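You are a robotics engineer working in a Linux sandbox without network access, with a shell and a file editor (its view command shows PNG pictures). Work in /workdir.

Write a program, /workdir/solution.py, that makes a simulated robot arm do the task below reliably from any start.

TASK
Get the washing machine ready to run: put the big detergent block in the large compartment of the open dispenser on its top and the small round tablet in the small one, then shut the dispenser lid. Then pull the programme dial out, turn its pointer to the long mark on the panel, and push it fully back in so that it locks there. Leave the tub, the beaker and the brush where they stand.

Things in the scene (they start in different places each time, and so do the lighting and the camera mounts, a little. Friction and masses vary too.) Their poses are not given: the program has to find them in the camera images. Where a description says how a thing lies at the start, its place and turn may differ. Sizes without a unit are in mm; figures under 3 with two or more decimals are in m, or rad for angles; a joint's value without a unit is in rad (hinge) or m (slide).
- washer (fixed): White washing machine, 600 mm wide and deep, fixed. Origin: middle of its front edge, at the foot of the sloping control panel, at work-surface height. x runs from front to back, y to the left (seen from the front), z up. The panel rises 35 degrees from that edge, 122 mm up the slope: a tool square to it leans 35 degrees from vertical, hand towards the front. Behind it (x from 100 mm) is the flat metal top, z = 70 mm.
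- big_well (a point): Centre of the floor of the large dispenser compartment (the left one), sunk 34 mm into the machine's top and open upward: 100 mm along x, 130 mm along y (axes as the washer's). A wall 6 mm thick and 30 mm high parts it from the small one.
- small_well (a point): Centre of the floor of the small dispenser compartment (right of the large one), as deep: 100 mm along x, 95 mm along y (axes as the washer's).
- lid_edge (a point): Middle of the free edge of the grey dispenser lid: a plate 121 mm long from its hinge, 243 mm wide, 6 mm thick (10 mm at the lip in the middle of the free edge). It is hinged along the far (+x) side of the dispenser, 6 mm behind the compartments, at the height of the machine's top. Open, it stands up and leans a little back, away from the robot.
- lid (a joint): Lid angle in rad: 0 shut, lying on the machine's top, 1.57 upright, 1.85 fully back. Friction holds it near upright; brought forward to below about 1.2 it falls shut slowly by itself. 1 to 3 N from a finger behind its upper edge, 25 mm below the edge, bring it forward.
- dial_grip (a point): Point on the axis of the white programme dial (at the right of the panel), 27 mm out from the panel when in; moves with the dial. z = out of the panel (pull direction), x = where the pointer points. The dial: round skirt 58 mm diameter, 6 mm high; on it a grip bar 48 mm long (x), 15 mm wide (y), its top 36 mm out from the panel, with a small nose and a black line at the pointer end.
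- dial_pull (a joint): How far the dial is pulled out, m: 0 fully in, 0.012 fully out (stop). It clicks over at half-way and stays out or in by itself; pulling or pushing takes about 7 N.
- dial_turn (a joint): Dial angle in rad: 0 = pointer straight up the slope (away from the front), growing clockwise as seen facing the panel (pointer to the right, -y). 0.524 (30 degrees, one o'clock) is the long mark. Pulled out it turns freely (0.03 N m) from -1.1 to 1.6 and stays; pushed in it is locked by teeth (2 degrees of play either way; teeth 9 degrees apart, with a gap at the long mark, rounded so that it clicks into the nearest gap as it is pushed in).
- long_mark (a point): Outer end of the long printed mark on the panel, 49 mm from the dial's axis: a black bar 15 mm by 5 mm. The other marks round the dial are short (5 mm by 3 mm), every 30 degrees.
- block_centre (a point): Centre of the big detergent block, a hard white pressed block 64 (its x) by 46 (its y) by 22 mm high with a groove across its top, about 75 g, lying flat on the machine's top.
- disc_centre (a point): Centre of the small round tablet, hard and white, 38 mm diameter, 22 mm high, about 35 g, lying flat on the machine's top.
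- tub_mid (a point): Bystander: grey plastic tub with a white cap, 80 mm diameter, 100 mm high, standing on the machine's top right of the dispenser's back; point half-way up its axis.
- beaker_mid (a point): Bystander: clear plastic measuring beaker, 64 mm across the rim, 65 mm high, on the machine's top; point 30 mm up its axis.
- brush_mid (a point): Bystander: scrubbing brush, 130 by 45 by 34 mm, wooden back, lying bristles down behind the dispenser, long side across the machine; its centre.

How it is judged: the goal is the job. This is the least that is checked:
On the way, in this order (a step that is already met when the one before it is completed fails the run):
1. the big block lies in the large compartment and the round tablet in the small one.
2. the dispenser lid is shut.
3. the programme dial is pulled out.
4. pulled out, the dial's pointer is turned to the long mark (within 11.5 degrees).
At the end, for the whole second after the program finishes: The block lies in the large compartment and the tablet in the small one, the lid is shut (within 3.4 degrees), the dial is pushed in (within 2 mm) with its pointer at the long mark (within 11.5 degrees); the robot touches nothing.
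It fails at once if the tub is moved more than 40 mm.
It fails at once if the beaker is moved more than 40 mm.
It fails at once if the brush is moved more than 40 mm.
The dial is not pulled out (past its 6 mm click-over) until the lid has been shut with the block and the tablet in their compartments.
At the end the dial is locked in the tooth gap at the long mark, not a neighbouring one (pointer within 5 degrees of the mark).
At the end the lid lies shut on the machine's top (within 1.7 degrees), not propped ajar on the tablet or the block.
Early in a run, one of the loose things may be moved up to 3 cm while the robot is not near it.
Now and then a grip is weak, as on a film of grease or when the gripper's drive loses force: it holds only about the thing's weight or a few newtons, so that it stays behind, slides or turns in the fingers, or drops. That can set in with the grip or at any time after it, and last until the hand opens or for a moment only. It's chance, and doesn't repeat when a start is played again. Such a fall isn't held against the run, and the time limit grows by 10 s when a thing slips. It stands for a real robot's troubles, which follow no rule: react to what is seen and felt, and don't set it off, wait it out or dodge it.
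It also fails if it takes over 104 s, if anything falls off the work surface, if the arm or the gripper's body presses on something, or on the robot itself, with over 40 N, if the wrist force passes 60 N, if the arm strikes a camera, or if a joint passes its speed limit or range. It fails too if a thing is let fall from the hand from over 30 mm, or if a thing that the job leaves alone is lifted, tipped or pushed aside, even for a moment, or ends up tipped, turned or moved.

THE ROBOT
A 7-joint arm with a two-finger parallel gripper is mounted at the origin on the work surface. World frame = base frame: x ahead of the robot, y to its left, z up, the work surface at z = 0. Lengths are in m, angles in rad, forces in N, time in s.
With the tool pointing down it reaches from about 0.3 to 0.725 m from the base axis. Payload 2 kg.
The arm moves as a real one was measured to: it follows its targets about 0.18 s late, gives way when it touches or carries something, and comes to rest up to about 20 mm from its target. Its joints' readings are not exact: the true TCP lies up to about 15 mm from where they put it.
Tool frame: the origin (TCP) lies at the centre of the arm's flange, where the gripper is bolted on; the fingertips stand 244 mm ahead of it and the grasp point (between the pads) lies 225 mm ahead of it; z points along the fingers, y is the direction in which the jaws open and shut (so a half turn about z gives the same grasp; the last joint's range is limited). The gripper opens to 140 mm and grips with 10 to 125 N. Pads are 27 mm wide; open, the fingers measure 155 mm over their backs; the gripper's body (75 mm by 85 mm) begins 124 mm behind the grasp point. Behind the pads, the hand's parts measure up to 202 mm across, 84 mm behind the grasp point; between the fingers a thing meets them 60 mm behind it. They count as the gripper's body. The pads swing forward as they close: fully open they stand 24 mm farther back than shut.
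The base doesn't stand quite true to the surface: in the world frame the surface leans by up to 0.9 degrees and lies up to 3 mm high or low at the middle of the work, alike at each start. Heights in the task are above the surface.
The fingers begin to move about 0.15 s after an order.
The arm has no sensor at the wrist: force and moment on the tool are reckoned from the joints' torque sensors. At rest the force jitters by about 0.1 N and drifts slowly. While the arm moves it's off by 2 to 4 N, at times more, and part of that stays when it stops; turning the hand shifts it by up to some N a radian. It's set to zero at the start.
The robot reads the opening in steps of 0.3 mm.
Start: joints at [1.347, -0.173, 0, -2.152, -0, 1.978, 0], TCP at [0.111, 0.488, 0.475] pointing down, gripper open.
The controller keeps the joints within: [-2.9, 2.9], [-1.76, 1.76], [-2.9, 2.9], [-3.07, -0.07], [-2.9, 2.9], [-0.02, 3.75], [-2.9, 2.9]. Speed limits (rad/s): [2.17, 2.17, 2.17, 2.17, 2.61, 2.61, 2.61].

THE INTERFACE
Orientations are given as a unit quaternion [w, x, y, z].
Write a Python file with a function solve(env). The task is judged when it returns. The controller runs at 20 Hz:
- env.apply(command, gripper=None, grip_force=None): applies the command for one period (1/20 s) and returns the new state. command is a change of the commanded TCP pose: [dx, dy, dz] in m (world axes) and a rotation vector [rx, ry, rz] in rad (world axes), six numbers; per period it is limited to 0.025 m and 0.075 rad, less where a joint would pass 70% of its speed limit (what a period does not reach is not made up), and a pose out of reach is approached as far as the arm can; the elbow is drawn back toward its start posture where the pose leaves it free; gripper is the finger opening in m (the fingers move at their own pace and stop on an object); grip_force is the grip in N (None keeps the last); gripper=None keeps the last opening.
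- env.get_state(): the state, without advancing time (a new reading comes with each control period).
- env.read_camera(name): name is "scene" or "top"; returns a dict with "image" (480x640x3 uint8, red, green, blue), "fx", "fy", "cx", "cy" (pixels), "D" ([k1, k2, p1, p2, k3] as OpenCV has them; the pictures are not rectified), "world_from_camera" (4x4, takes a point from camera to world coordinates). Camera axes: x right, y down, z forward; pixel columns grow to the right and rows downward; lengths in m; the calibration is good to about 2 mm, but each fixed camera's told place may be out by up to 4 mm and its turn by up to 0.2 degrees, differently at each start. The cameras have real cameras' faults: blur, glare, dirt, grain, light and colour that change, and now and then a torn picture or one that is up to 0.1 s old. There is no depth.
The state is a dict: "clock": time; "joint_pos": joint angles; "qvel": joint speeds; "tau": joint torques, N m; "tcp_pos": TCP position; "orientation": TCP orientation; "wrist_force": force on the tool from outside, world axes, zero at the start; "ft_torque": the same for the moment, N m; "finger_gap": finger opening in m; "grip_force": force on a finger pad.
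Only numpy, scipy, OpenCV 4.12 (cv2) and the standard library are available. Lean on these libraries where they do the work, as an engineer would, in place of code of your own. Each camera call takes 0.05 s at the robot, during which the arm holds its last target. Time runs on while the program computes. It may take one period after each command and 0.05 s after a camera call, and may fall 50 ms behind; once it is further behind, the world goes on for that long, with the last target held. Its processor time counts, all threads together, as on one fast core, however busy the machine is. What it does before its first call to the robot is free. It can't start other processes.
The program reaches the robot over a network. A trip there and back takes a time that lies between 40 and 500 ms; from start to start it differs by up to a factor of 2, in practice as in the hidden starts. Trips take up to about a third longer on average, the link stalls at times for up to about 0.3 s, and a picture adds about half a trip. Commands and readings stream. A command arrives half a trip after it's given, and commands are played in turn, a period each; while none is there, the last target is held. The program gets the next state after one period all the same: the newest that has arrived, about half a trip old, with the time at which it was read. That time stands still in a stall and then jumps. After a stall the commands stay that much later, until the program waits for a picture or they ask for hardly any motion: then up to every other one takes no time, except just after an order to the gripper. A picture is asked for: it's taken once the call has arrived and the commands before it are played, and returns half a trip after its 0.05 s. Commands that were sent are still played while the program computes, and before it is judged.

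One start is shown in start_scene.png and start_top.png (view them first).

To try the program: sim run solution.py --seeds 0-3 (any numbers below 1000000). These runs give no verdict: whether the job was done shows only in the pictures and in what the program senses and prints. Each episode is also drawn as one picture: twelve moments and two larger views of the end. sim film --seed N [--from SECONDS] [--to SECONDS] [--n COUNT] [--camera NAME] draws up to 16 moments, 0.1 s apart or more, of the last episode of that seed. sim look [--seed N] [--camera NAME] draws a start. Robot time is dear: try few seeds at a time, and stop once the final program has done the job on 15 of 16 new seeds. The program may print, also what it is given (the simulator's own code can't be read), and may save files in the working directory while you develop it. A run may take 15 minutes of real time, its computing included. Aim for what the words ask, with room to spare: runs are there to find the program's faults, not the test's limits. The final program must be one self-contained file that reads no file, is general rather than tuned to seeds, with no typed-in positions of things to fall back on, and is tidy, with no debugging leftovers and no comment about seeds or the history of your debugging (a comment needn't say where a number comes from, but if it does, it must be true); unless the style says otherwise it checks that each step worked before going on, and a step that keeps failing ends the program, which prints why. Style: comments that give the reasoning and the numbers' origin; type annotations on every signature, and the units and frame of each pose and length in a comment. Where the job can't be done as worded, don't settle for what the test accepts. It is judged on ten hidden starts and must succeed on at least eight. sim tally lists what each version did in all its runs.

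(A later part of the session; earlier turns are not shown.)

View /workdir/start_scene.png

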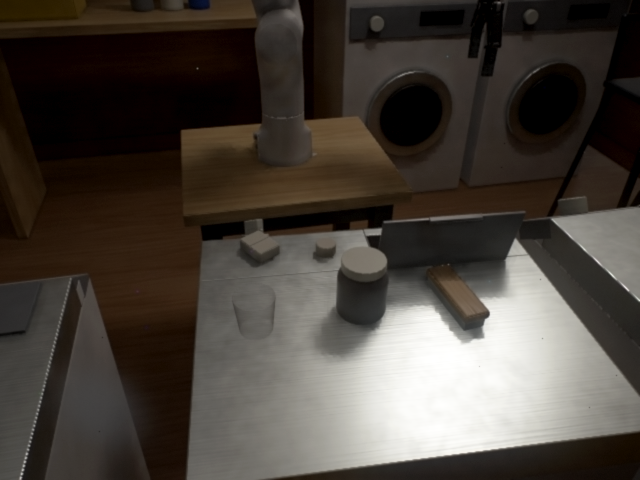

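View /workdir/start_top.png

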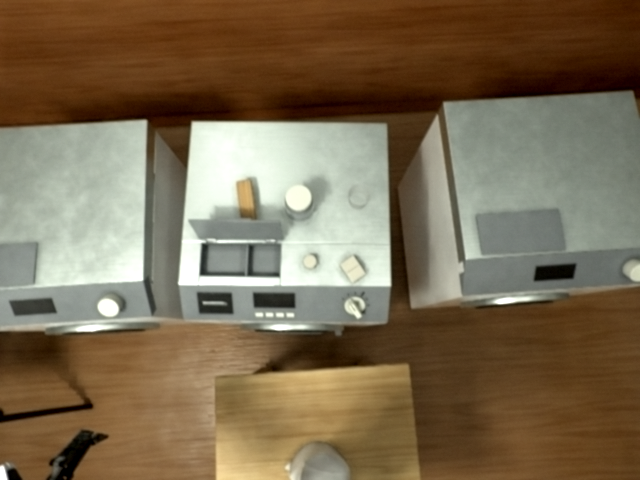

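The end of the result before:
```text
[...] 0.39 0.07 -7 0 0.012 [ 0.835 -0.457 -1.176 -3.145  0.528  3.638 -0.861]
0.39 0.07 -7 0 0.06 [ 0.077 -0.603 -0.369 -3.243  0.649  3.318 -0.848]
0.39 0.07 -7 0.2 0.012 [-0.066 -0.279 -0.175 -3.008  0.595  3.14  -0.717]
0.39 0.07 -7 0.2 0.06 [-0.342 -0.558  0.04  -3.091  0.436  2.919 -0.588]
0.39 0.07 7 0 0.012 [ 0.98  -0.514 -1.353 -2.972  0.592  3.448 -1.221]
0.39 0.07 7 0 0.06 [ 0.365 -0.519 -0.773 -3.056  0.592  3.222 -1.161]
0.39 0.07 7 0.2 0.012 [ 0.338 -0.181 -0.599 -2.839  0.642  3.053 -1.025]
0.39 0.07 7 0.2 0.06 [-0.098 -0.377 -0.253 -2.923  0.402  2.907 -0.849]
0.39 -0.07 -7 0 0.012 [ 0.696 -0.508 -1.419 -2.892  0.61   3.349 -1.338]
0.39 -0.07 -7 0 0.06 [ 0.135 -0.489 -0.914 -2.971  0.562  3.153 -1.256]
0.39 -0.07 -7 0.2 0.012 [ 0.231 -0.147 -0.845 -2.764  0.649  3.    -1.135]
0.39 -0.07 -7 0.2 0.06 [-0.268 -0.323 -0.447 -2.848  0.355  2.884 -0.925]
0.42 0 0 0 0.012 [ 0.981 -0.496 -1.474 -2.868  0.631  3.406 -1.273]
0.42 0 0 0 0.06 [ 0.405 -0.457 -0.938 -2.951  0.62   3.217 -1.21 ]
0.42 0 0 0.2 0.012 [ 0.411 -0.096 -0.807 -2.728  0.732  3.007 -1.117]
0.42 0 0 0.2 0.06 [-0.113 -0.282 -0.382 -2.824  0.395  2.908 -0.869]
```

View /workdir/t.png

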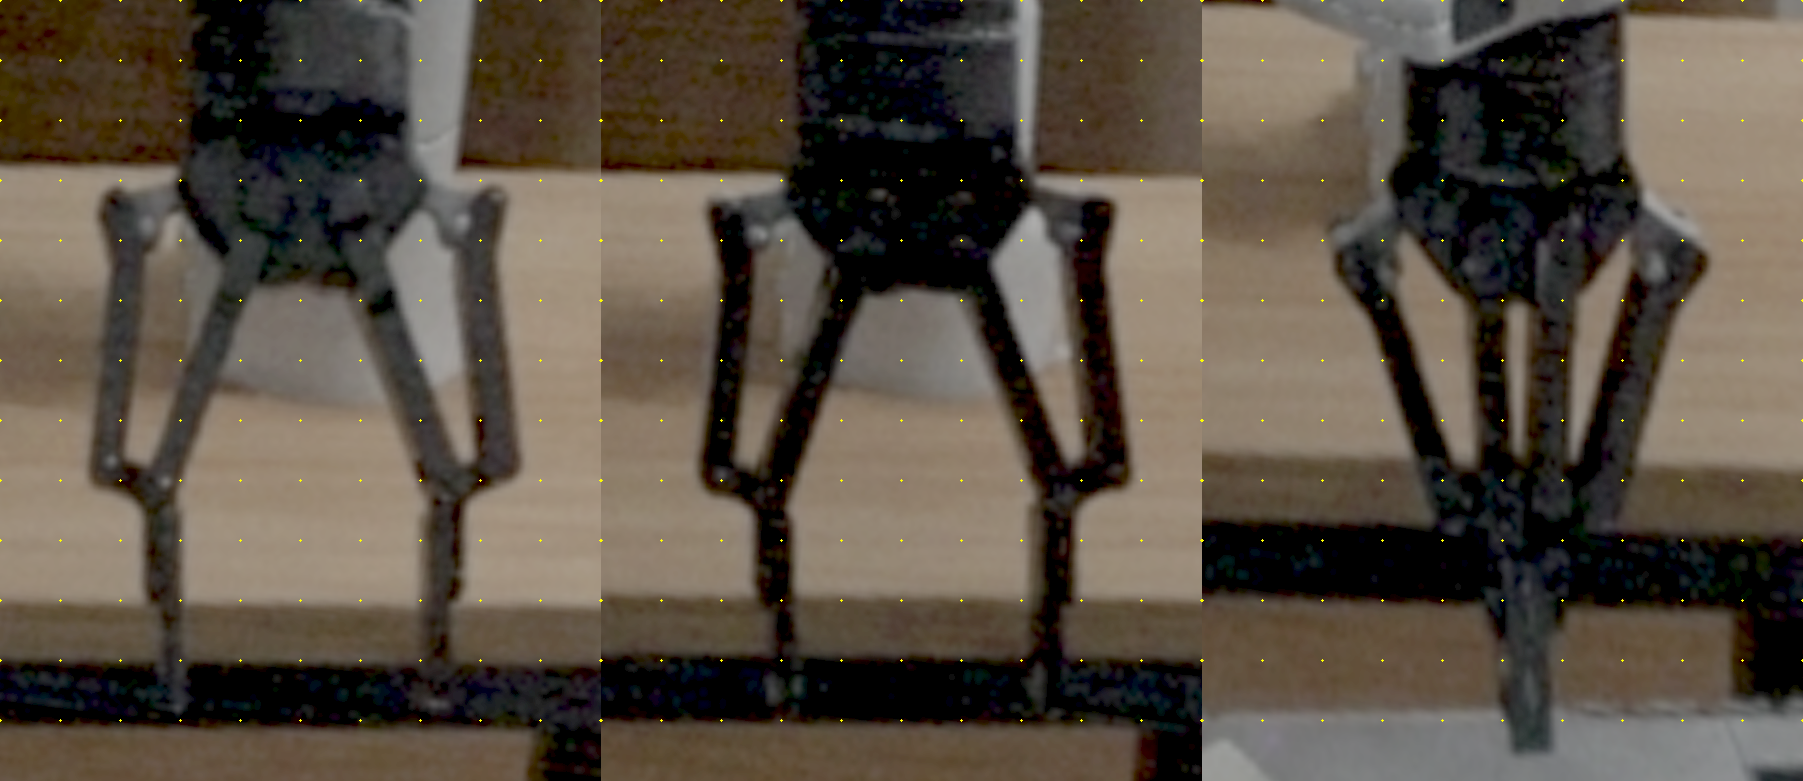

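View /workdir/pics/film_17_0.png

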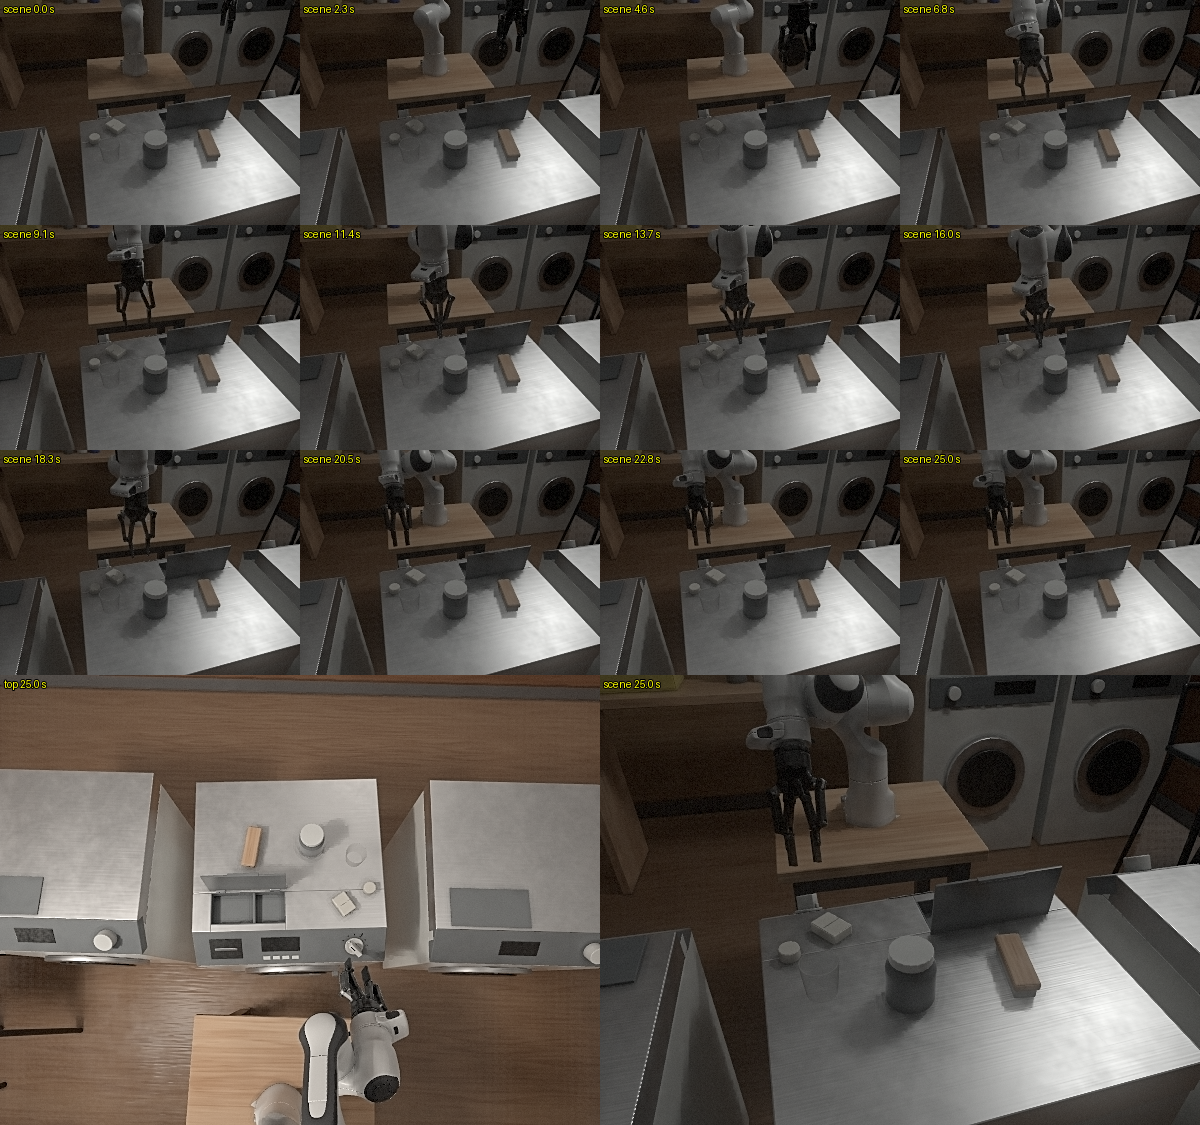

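```bash
cd /workdir; cat > part1.py <<'E'
"""Load a washing machine's dispenser, shut its lid and set its programme dial.

Units: m, rad, N and s, unless a comment says otherwise. A "pose" is a 4x4 matrix that
takes points from the thing's own frame into the frame that the comment names.

Frames
  world   the robot's base.
  washer  as in the task: x from front to back, y to the left, z up. All seeing and all
          planning is done in this frame, once the cameras have found the machine.
  dial    on the dial's axis at the panel: x up the slope, z out of the panel.
  tip     the tool's axes, with the origin between the tips of the shut fingers.

Things are found by laying their known edges over both cameras' pictures, since colour
and brightness cannot be relied on and either picture may be washed out or blocked. The
hand is found in the same pictures, which corrects the joints' inexact readings.
"""

from __future__ import annotations

from collections import deque
from dataclasses import dataclass
from typing import Any, Callable, Sequence

import cv2
import numpy as np
from scipy.optimize import least_squares
from scipy.spatial.transform import Rotation

Array = np.ndarray
Span = tuple[float, float]  # lowest and highest value of a searched coordinate, m or rad


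class StepFailed(Exception):
    """A step did not work and trying again is not expected to help."""


def pose(xyz: Sequence[float] = (0, 0, 0), axes: str = "Z", angles: Any = 0.0) -> Array:
    """Pose at xyz (m), turned by Euler angles (rad) about its own moving axes."""
    matrix = np.eye(4)
    matrix[:3, :3] = Rotation.from_euler(axes, angles).as_matrix()
    matrix[:3, 3] = xyz
    return matrix


def transform(frame: Array, points: Array) -> Array:
    """Points (m) given in a frame, expressed in that frame's parent."""
    return points @ frame[:3, :3].T + frame[:3, 3]


def nudged(start: Array, twist: Array) -> Array:
    """A pose shifted (m) and turned about its own origin (rad), in its parent's axes."""
    result = start.copy()
    result[:3, 3] += twist[:3]
    result[:3, :3] = Rotation.from_rotvec(twist[3:]).as_matrix() @ start[:3, :3]
    return result


def twist_between(start: Array, end: Array) -> Array:
    """The shift (m) and rotation vector (rad) with which nudged() takes start to end."""
    turn = Rotation.from_matrix(end[:3, :3] @ start[:3, :3].T).as_rotvec()
    return np.r_[end[:3, 3] - start[:3, 3], turn]


# ---------------------------------------------------------------------------------------
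# The machine's build (m, washer frame). Sizes are the task's. Where the dispenser, the
# dial and the two black plates sit on the machine was measured in rectified top pictures;
# where the machine itself stands is found afresh in every run.
# ---------------------------------------------------------------------------------------
TOP_Z = 0.070
TOP_X, TOP_Y = (0.100, 0.600), (-0.300, 0.300)
FLOOR_Z = TOP_Z - 0.034
WELL_X = (0.122, 0.222)
SMALL_WELL_Y, BIG_WELL_Y = (0.010, 0.105), (0.111, 0.241)
DISPENSER_Y = (SMALL_WELL_Y[0], BIG_WELL_Y[1])
LID_LENGTH, LID_WIDTH = 0.121, 0.243
# Hinge frame: x along the shut lid, y up, so that a turn about its z is the lid angle.
HINGE = pose((WELL_X[1] + 0.006, np.mean(DISPENSER_Y), TOP_Z), "ZX", (np.pi, np.pi / 2))
PANEL = pose(axes="Y", angles=-np.radians(35))  # x up the slope, z out of the panel
BLACK_PLATES = (((0.0485, 0.0985), (-0.030, 0.090)),  # x span, y span in the panel's frame
                ((0.026, 0.097), (0.150, 0.250)))
DIAL = PANEL @ pose((0.061, -0.200, 0))
DIAL_TRAVEL = 0.012
LONG_MARK = np.radians(30)  # clockwise, which is a negative turn about the dial's z
TABLET_HEIGHT = 0.022  # of the block and of the round tablet alike
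TUB_RADIUS, TUB_HEIGHT = 0.040, 0.100
BEAKER_RADIUS, BEAKER_HEIGHT = 0.032, 0.065
TOOL_LENGTH = 0.244  # flange to shut fingertips


# ---------------------------------------------------------------------------------------
# Pictures
# ---------------------------------------------------------------------------------------
class View:
    """One camera's picture, with what is needed to lay a model over it."""

    def __init__(self, shot: dict[str, Any], camera_pose: Array) -> None:
        """camera_pose (m) is given in the frame whose points project() is to take."""
        self.shot = shot
        self.camera_pose = camera_pose
        colour = cv2.GaussianBlur(shot["image"].astype(np.float32), (0, 0), 0.7)
        self.grey = cv2.cvtColor(colour, cv2.COLOR_RGB2GRAY)
        # In the logarithm an edge is as strong in dim light as in bright; the added
        # 12 grey levels keep the grain in black areas from counting as edges.
        log = cv2.log(colour + 12)
        du = cv2.Sobel(log, -1, 1, 0, scale=1 / 8)
        dv = cv2.Sobel(log, -1, 0, 1, scale=1 / 8)
        mean = np.full((1, 3), 1 / 3)
        uu, vv, uv = (cv2.transform(m, mean) for m in (du * du, dv * dv, du * dv))
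        # Edge direction as a doubled angle, which is blind to which side is the brighter.
        # Strength levels off above 2 % per pixel, so a whole faint outline outscores a
        # piece of a strong one.
        power = uu + vv + 0.02 ** 2
        self.edges = cv2.merge([(uu - vv) / power, 2 * uv / power])
        self.slope = cv2.merge([cv2.transform(du, mean), cv2.transform(dv, mean)])
        # For the last millimetre the crest of each edge must stand out again.
        self.crests = self.edges * np.sqrt(np.sqrt(power))[..., None]

    def project(self, points: Array) -> Array:
        """Pixel (column, row) of each point (m). Written out because cv2.projectPoints
        also works out Jacobians, too slow for searches over a million points."""
        local = (points - self.camera_pose[:3, 3]) @ self.camera_pose[:3, :3]
        x, y = local[..., 0] / local[..., 2], local[..., 1] / local[..., 2]
        k1, k2, p1, p2, k3 = self.shot["D"]
        r2 = x * x + y * y
        scale = 1 + r2 * (k1 + r2 * (k2 + r2 * k3)) + 2 * (p1 * y + p2 * x)
        return np.stack([self.shot["fx"] * (x * scale + p2 * r2) + self.shot["cx"],
                         self.shot["fy"] * (y * scale + p1 * r2) + self.shot["cy"]], -1)

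    def ignore(self, corners: Array) -> None:
        """Wipe the edges covered by a convex solid, given by its corners (m)."""
        hull = cv2.convexHull(self.project(corners).round().astype(np.int32))
        for field in (self.edges, self.crests):
            cv2.fillConvexPoly(field, hull, (0, 0))


def sample(image: Array, pixels: Array) -> Array:
    """The image's values at a 2-D array of (column, row) pixels; zero outside it."""
    return cv2.remap(image, pixels.astype(np.float32), None, cv2.INTER_LINEAR)


@dataclass
class Edges:
    """Samples along a thing's edges, one row each, in the thing's own frame."""

    points: Array  # m
    along: Array  # unit direction of the edge
    facing: Array  # normal of the face that must be turned to the camera; zero: any view

    def __add__(self, other: Edges) -> Edges:
        return Edges(np.vstack([self.points, other.points]),
                     np.vstack([self.along, other.along]),
                     np.vstack([self.facing, other.facing]))

    def placed(self, frame: Array) -> Edges:
        """The same edges in the parent of the frame (m) they were given in."""
        turn = frame[:3, :3].T
        return Edges(transform(frame, self.points), self.along @ turn, self.facing @ turn)

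    def near_side(self) -> Edges:
        """An anticlockwise loop round a solid's foot, whose far side the solid hides."""
        return Edges(self.points, self.along, np.cross(self.along, (0, 0, 1)))

    def reversed(self) -> Edges:
        """The same loop, run the other way round."""
        return Edges(self.points, -self.along, self.facing)


def line(start: Sequence[float], end: Sequence[float], count: int) -> Edges:
    """A straight edge between two points (m)."""
    step = np.subtract(end, start)
    points = start + np.outer((np.arange(count) + 0.5) / count, step)
    return Edges(points, np.tile(step / np.linalg.norm(step), (count, 1)), 0 * points)


def rectangle(x: Span, y: Span, z: float, per_side: int) -> Edges:
    """A level rectangle (m), run anticlockwise."""
    a, b, c, d = (x[0], y[0], z), (x[1], y[0], z), (x[1], y[1], z), (x[0], y[1], z)
    return (line(a, b, per_side) + line(b, c, per_side)
            + line(c, d, per_side) + line(d, a, per_side))


def circle(radius: float, z: float, count: int) -> Edges:
    """A level circle (m) about the z axis, run anticlockwise."""
    angle = np.linspace(0, 2 * np.pi, count, endpoint=False)
    outward = np.c_[np.cos(angle), np.sin(angle), 0 * angle]
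    return Edges(radius * outward + (0, 0, z), np.cross((0, 0, 1), outward), 0 * outward)


# Edge models from the task's sizes (m). Loose things have their origin under their centre.
BLOCK_EDGES = (rectangle((-0.032, 0.032), (-0.023, 0.023), TABLET_HEIGHT, 5)
               + rectangle((-0.032, 0.032), (-0.023, 0.023), 0, 3).near_side()
               + line((0, -0.02, TABLET_HEIGHT), (0, 0.02, TABLET_HEIGHT), 2))  # the groove
DISC_EDGES = circle(0.019, TABLET_HEIGHT, 20) + circle(0.019, 0, 16).near_side()
TUB_EDGES = circle(0.038, TUB_HEIGHT, 24) + circle(TUB_RADIUS, 0, 16).near_side()
BEAKER_EDGES = circle(BEAKER_RADIUS, BEAKER_HEIGHT, 32)
LID_EDGES = rectangle((0, LID_LENGTH), (-LID_WIDTH / 2, LID_WIDTH / 2), 0.003, 12).placed(
    pose(axes="X", angles=-np.pi / 2))  # hinge frame, half-way through the plate
BAR_EDGES = (line((-0.024, -0.0075, 0.036), (0.024, -0.0075, 0.036), 10)  # dial frame
             + line((-0.024, 0.0075, 0.036), (0.024, 0.0075, 0.036), 10)
             + line((-0.024, -0.0075, 0.036), (-0.024, 0.0075, 0.036), 3))


@dataclass
class Match:
    """Where an edge model fits best, in the frame that was searched."""

    xyz: Array  # m
    yaw: float  # rad about the frame's z
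    score: float  # 1: every edge is clear in every view; about 0: only clutter


def edge_scores(views: Sequence[View], model: Edges, frame: Array, places: Array,
                yaw: float, sharp: bool = False) -> Array:
    """How well the pictures show the model at each place (m, in frame) with this yaw."""
    model = model.placed(frame @ pose(angles=yaw))
    points = model.points + (places @ frame[:3, :3].T)[:, None]
    total = np.zeros(len(places))
    for view in views:
        pixels = view.project(points)
        du, dv = np.moveaxis(view.project(points + 1e-3 * model.along) - pixels, -1, 0)
        field = sample(view.crests if sharp else view.edges, pixels)
        agreement = (((dv * dv - du * du) * field[..., 0] - 2 * du * dv * field[..., 1])
                     / (du * du + dv * dv + 1e-12))
        seen = np.einsum("knj,nj->kn", view.camera_pose[:3, 3] - points, model.facing) >= 0
        total += (agreement * seen).sum(1) / seen.sum(1)
    return total / len(views)


def find(views: Sequence[View], model: Edges, x: Span = (0, 0), y: Span = (0, 0),
         z: Span = (0, 0), yaw: Span = (0, 0), frame: Array = np.eye(4)) -> Match:
    """Best fit of a model within the spans (m, rad) of a frame given in the washer's."""
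    low, high = np.array([x, y, z, yaw], float).T
    # An edge is about 3 pixels (5 to 8 mm) wide, so steps of 5 mm cannot jump over it.
    reach = np.linalg.norm(model.points[:, :2], axis=1).max()
    step = np.array([0.005, 0.005, 0.005, 0.007 / reach])

    def ranked(axes: Sequence[Array], sharp: bool) -> tuple[Array, Array]:
        """Every (x, y, z, yaw) of a grid, with its score, best first."""
        places = np.stack(np.meshgrid(*axes[:3]), -1).reshape(-1, 3)
        scores = np.concatenate(
            [edge_scores(views, model, frame, places, angle, sharp) for angle in axes[3]])
        grid = np.c_[np.tile(places, (len(axes[3]), 1)), np.repeat(axes[3], len(places))]
        order = np.argsort(-scores)
        return grid[order], scores[order]

    counts = np.ceil((high - low) / step).astype(int) + 1
    candidates, _ = ranked([np.linspace(*span) for span in zip(low, high, counts)], False)
    matches = []
    while len(candidates) and len(matches) < 3:
        best = candidates[0]
        candidates = candidates[(np.abs(candidates - best) > 2.5 * step).any(1)]
        for share in (0.4, 0.1):
            nearby = np.clip(best + share * np.outer(np.arange(-2, 3), step), low, high)
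            best = ranked([np.unique(axis) for axis in nearby.T], True)[0][0]
        score = edge_scores(views, model, frame, best[None, :3], best[3])[0]
        matches.append(Match(best[:3], float(best[3]), float(score)))
    return max(matches, key=lambda match: match.score)


# ---------------------------------------------------------------------------------------
# Finding the machine
# ---------------------------------------------------------------------------------------
def washer_edges() -> tuple[Array, Array]:
    """Points on the machine's light/dark borders (m, washer frame), and for each the unit
    direction to the lighter side."""
    on_top = (rectangle(TOP_X, TOP_Y, TOP_Z, 30)
              + rectangle(WELL_X, DISPENSER_Y, TOP_Z, 6).reversed())
    keep = ~np.isclose(on_top.points[:, 0], WELL_X[1])  # the lid stands along that rim
    left, right = (rectangle(x, y, 0, 4) for x, y in BLACK_PLATES)
    on_panel = (left + right).reversed().placed(PANEL)
    return (np.vstack([on_top.points[keep], on_panel.points]),
            np.vstack([np.cross((0, 0, 1), on_top.along[keep]),
                       np.cross(PANEL[:3, 2], on_panel.along)]))


def rough_washer_pose(top: View) -> Array:
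    """The washer's pose (world) to about 5 mm, from a top view set up in the world frame.
    Only places within the arm's reach are tried, which leaves out the machines beside it."""
    points, lighter = (array[::3] for array in washer_edges())
    log = cv2.GaussianBlur(np.log(top.grey + 12), (0, 0), 1.5)
    places = np.mgrid[0.30:0.55:0.01, -0.20:0.20:0.01, 0:1].reshape(3, -1).T
    best_score, best_pose = 0.0, np.eye(4)
    for yaw in np.radians(np.arange(-16, 17, 2)):
        light, dark = (
            sample(log, top.project(places[:, None] + transform(pose(angles=yaw), side)))
            for side in (points + 0.008 * lighter, points - 0.008 * lighter))
        # Contrast is capped at 20 %, so that the number of fitting edges decides.
        scores = np.clip((light - dark) / 0.2, -1, 1).mean(1)
        if scores.max() > best_score:
            best_score, best_pose = scores.max(), pose(places[scores.argmax()], "Z", yaw)
    if best_score < 0.35:
        raise StepFailed("the washing machine cannot be made out in the top picture")
    return best_pose


def border_pixels(view: View, points: Array, lighter: Array,
                  reach: float) -> tuple[Array, Array, Array]:
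    """Of the border points (m), those whose edge shows within reach (pixels): the points,
    the pixels where their edge lies, and its unit normal in the picture."""
    pixels = view.project(points)
    along = view.project(points + 1e-3 * np.cross(lighter, (0, 0, 1))) - pixels
    normal = along[:, ::-1] * (1, -1) / np.linalg.norm(along, axis=1, keepdims=True)
    offsets = np.arange(-reach, reach, 0.1)
    light, dark = (
        sample(view.grey, pixels[:, None] + (offsets + side)[:, None] * normal[:, None])
        for side in (0.75, -0.75))
    peak = (light - dark).argmax(1)
    clear = ((light - dark).max(1) > 2) & (peak > 0) & (peak < len(offsets) - 1)
    return points[clear], (pixels + offsets[peak, None] * normal)[clear], normal[clear]


def locate_washer(shots: Sequence[dict[str, Any]]) -> tuple[Array, list[Array]]:
    """The washer's pose (world) and the top and scene cameras' poses (washer frame).

    The cameras' told poses are a little out, so they are fitted along with the washer;
    after that the two pictures agree about where a thing on the machine is."""
    views = [View(shot, shot["world_from_camera"]) for shot in shots]
    rough = rough_washer_pose(views[0])
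    points, lighter = washer_edges()
    # From behind, the panel is out of sight and the open lid hides the front left.
    from_behind = (points[:, 2] >= TOP_Z) & ((points[:, 0] > 0.3) | (points[:, 1] < -0.02))
    # Unknowns: a twist of the washer and of each camera, and how far (pixels) glare makes
    # light areas swell in each picture. Spreads are about 2/3 of the task's limits; the
    # washer's place and turn are left free.
    spread = np.r_[1, 1, 0.003, 0.01, 0.01, 1, ([0.0025] * 3 + [0.002] * 3) * 2, 0.5, 0.5]

    def set_cameras(unknowns: Array) -> Array:
        """Put the views in the washer frame; return the washer's pose (world)."""
        washer = nudged(rough, unknowns[:6])
        for view, twist in zip(views, unknowns[6:18].reshape(2, 6)):
            told = view.shot["world_from_camera"]
            view.camera_pose = np.linalg.inv(washer) @ nudged(told, twist)
        return washer

    def misfit(unknowns: Array) -> Array:
        """Edge distances, in units of half a pixel, and the unknowns over their spreads."""
        set_cameras(unknowns)
        gaps = [((view.project(model) - seen) * normal).sum(1) - swell
                for view, (model, seen, normal), swell in zip(views, borders, unknowns[18:])]
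        return np.r_[np.concatenate(gaps) / 0.5, unknowns / spread]

    unknowns = np.zeros(len(spread))
    for reach in (7.0, 3.5, 2.0):
        set_cameras(unknowns)
        borders = [border_pixels(views[0], points, lighter, reach),
                   border_pixels(views[1], points[from_behind], lighter[from_behind], reach)]
        unknowns = least_squares(misfit, unknowns, loss="soft_l1", max_nfev=12,
                                 x_scale=np.minimum(spread, 0.5)).x
    return set_cameras(unknowns), [view.camera_pose for view in views]


E
cat > v6.py <<'E'
from dev import *
from part1 import *
import time
np.set_printoptions(suppress=True,linewidth=200,precision=1)
def draw(v,items,box=((0.0,.5),(-.32,.3))):
    c=v.project(np.array([[x,y,z] for x in box[0] for y in box[1] for z in(.07,)]));m=c.mean(0).round()-[140,100];S=2.4
    im=cv2.warpAffine(v.shot['image'][...,::-1].astype(np.uint8),np.array([[S,0,-S*m[0]],[0,S,-S*m[1]]]),(672,480),flags=cv2.INTER_CUBIC)
    for e,mt,fr in items:
        for q in v.project(e.placed(fr@pose(mt.xyz,'Z',mt.yaw)).points): cv2.circle(im,tuple(((q-m)*S).round().astype(int)),1,(0,0,255),-1)
    return im
if __name__=='__main__':
  A=[];B=[]
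  for i in range(16):
    d=load(i);sh=[dict(d[n][0],image=mean(d[n][:2])) for n in('top','scene')]
    tear=[np.abs(cv2.blur(d[n][k]['image'].astype(np.float32)-d[n][0]['image'],(5,5))).mean((1,2)).max() for n in('top','scene') for k in(1,2)]
    t=time.process_time();W,C=locate_washer(sh);t1=time.process_time();V=[View(s,c) for s,c in zip(sh,C)];t2=time.process_time()
    Z=(.07,.07)
    tub=find(V,TUB_EDGES,(.25,.52),(-.22,.05),Z)
    for v in V: v.ignore((circle(.042,0,16)+circle(.042,.102,16)).points+tub.xyz)
    bk=find(V,BEAKER_EDGES,(.25,.52),(-.29,-.05),Z)
    b=find(V,BLOCK_EDGES,(.11,.3),(-.29,0),Z,(-np.pi/2,np.pi/2))
    for v in V: v.ignore(BLOCK_EDGES.placed(pose(b.xyz,'Z',b.yaw)).points)
    c=find(V,DISC_EDGES,(.11,.3),(-.29,0),Z)
    l=find(V,LID_EDGES,yaw=(0,1.9),frame=HINGE);di=find(V[:1],BAR_EDGES,yaw=(-1.6,1.1),frame=DIAL);t3=time.process_time()
    for v in V: v.ignore((circle(.024,0,16)+circle(.024,.024,16)).points+c.xyz)
    c2=find(V,DISC_EDGES,(.11,.3),(-.29,0),Z)
    print(i,W[:3,3]*1e3,Rotation.from_matrix(W[:3,:3]).as_rotvec(degrees=True),*[f'{m.xyz[:2]*1e3} {m.score:.2f}' for m in(tub,bk,b,c)],f'({c2.score:.2f}) yaw {np.degrees(b.yaw):.0f} lid {l.yaw:.2f} {l.score:.2f} dial {-np.degrees(di.yaw):.1f} {di.score:.2f} t {t1-t:.2f} {t2-t1:.2f} {t3-t2:.2f}',np.array(tear))
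    I=np.eye(4);it=[(TUB_EDGES,tub,I),(BEAKER_EDGES,bk,I),(BLOCK_EDGES,b,I),(DISC_EDGES,c,I),(LID_EDGES,l,HINGE),(BAR_EDGES,di,DIAL)]
    A.append(draw(V[0],it)[:,50:620]);B.append(draw(V[1],it,((.1,.35),(-.32,.05)))[:400])
  cv2.imwrite('t.png',grid(A,4));cv2.imwrite('s.png',grid(B,4))
E
OMP_NUM_THREADS=1 OPENBLAS_NUM_THREADS=1 python3 v6.py
```

View /workdir/t.png

View /workdir/s.png

```text
0 [423.1 -15.2   6. ] [-0.3  0.8  3. ] [369.  -75.5] 0.64 [ 322.5 -209.5] 0.45 [ 178. -168.] 0.77 [ 226. -251.] 0.72 (0.25) yaw 34 lid 1.73 0.65 dial -41.0 0.68 t 0.09 0.02 0.19 [ 0.2  0.2 14.2 10.7]
1 [433.3  66.   -0.3] [-0.4  0.5  2.3] [306. -76.] 0.57 [ 279.5 -158. ] 0.32 [ 216. -221.] 0.55 [ 222. -129.] 0.56 (0.31) yaw -24 lid 0.06 0.46 dial -41.0 0.67 t 0.10 0.02 0.19 [0.3 0.2 0.6 4.7]
2 [397.9 -53.4   7.3] [-0.4  1.1  2.7] [323.  -95.5] 0.68 [ 302.5 -201.5] 0.31 [ 159. -173.] 0.77 [ 169.  -257.5] 0.80 (0.26) yaw -18 lid 1.72 0.78 dial -23.2 0.69 t 0.09 0.01 0.18 [10.5  5.1  6.9  0.7]
3 [425.1   8.4   4.2] [-0.6  1.1 -3.9] [294.  -73.5] 0.56 [ 325. -213.] 0.49 [ 189.  -114.5] 0.67 [ 170.  -261.5] 0.81 (0.26) yaw 12 lid 1.62 0.69 dial -23.2 0.60 t 0.09 0.01 0.18 [1.  1.  8.2 6.5]
4 [391.   65.   -0.5] [-0.5  0.3  6.3] [373.  -75.5] 0.68 [ 250. -106.] 0.31 [184. -76.] 0.61 [ 189.  -173.5] 0.58 (0.28) yaw 44 lid 1.71 0.62 dial -50.8 0.59 t 0.09 0.01 0.18 [17.1 10.8  9.1 12.2]
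5 [422.9  25.9   3.2] [-0.3  0.8 -3.8] [344.  -83.5] 0.56 [ 281. -163.] 0.27 [ 200. -175.] 0.83 [201.  -94.5] 0.65 (0.26) yaw 10 lid 1.68 0.64 dial -9.3 0.67 t 0.09 0.01 0.19 [0.2 0.2 3.8 2. ]
6 [411.  -11.8   1.4] [-0.6  0.4  5.2] [396.5 -69.5] 0.65 [469.5 -90. ] 0.28 [220.5 -71. ] 0.73 [ 205.  -267.5] 0.62 (0.27) yaw -19 lid 1.71 0.67 dial -13.3 0.65 t 0.09 0.01 0.20 [5.2 9.8 2.4 2.2]
7 [409.  -36.1   0.6] [ 0.1  0.6 -4. ] [350.  -76.5] 0.56 [ 285.5 -236. ] 0.59 [ 177.  -113.5] 0.75 [ 216.5 -194.5] 0.73 (0.35) yaw -39 lid 1.63 0.61 dial -44.3 0.46 t 0.10 0.01 0.20 [0.9 0.2 1.1 0.7]
8 [420.6 -39.4   2. ] [-0.6  0.6 -2.4] [352. -65.] 0.57 [ 320.  -228.5] 0.46 [ 149.5 -113. ] 0.71 [ 225.5 -217.5] 0.54 (0.28) yaw 18 lid 1.63 0.68 dial -21.5 0.61 t 0.09 0.01 0.20 [15.1  3.2  0.2  0.2]
9 [403.9 -37.1   4.5] [-0.4  0.8 -4.9] [306.5 -35. ] 0.53 [ 366. -157.] 0.30 [ 203.5 -146.5] 0.55 [ 167.5 -247.5] 0.47 (0.26) yaw -6 lid 1.72 0.48 dial -32.1 0.57 t 0.11 0.01 0.20 [6.8 7.  0.5 0.6]
10 [392.2  32.3   2.7] [-0.   0.8 -6.4] [381.  -40.5] 0.63 [ 342.5 -189. ] 0.34 [167.5 -74. ] 0.72 [ 137.5 -224.5] 0.54 (0.29) yaw 37 lid 1.72 0.68 dial -42.6 0.74 t 0.09 0.01 0.20 [0.9 0.9 0.3 0.3]
11 [408.5 -29.9   0.1] [-0.7  0.6  5.4] [299.5 -75. ] 0.45 [ 269.5 -155. ] 0.27 [ 193.  -144.5] 0.58 [ 152.5 -213.5] 0.62 (0.26) yaw -25 lid 1.79 0.58 dial 54.2 0.00 t 0.10 0.01 0.19 [28.8  2.7  0.2  0.2]
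12 [439.9 -54.3   3.2] [-0.5  0.8  5.2] [348. -70.] 0.57 [ 369.5 -186.5] 0.45 [ 169. -126.] 0.71 [ 141. -228.] 0.50 (0.29) yaw -6 lid 1.72 0.71 dial -42.6 0.67 t 0.09 0.01 0.19 [0.9 0.7 2.6 2.2]
13 [436.7  45.5   4.6] [-0.6  1.   0.1] [350.5 -30.5] 0.59 [ 325. -189.] 0.47 [ 151.5 -153. ] 0.81 [ 183.5 -258. ] 0.78 (0.28) yaw 10 lid 1.72 0.70 dial -25.5 0.68 t 0.09 0.01 0.20 [2.5 2.8 0.6 0.9]
14 [429.2 -15.4   7.6] [-1.5  0.9  4.9] [ 334.  -102.5] 0.39 [ 362. -205.] 0.22 [ 225.5 -100.5] 0.44 [ 144.5 -206.5] 0.34 (0.24) yaw 34 lid 1.61 0.73 dial -47.6 0.68 t 0.10 0.01 0.21 [43.1 45.1 41.7 53.5]
15 [422.7  44.9   5.6] [-0.4  1.1 -6.4] [340.  -54.5] 0.63 [ 331. -209.] 0.29 [ 215. -181.] 0.68 [ 154. -252.] 0.64 (0.31) yaw -9 lid 1.73 0.65 dial -37.0 0.65 t 0.09 0.01 0.21 [0.5 0.6 3.7 3.1]
```

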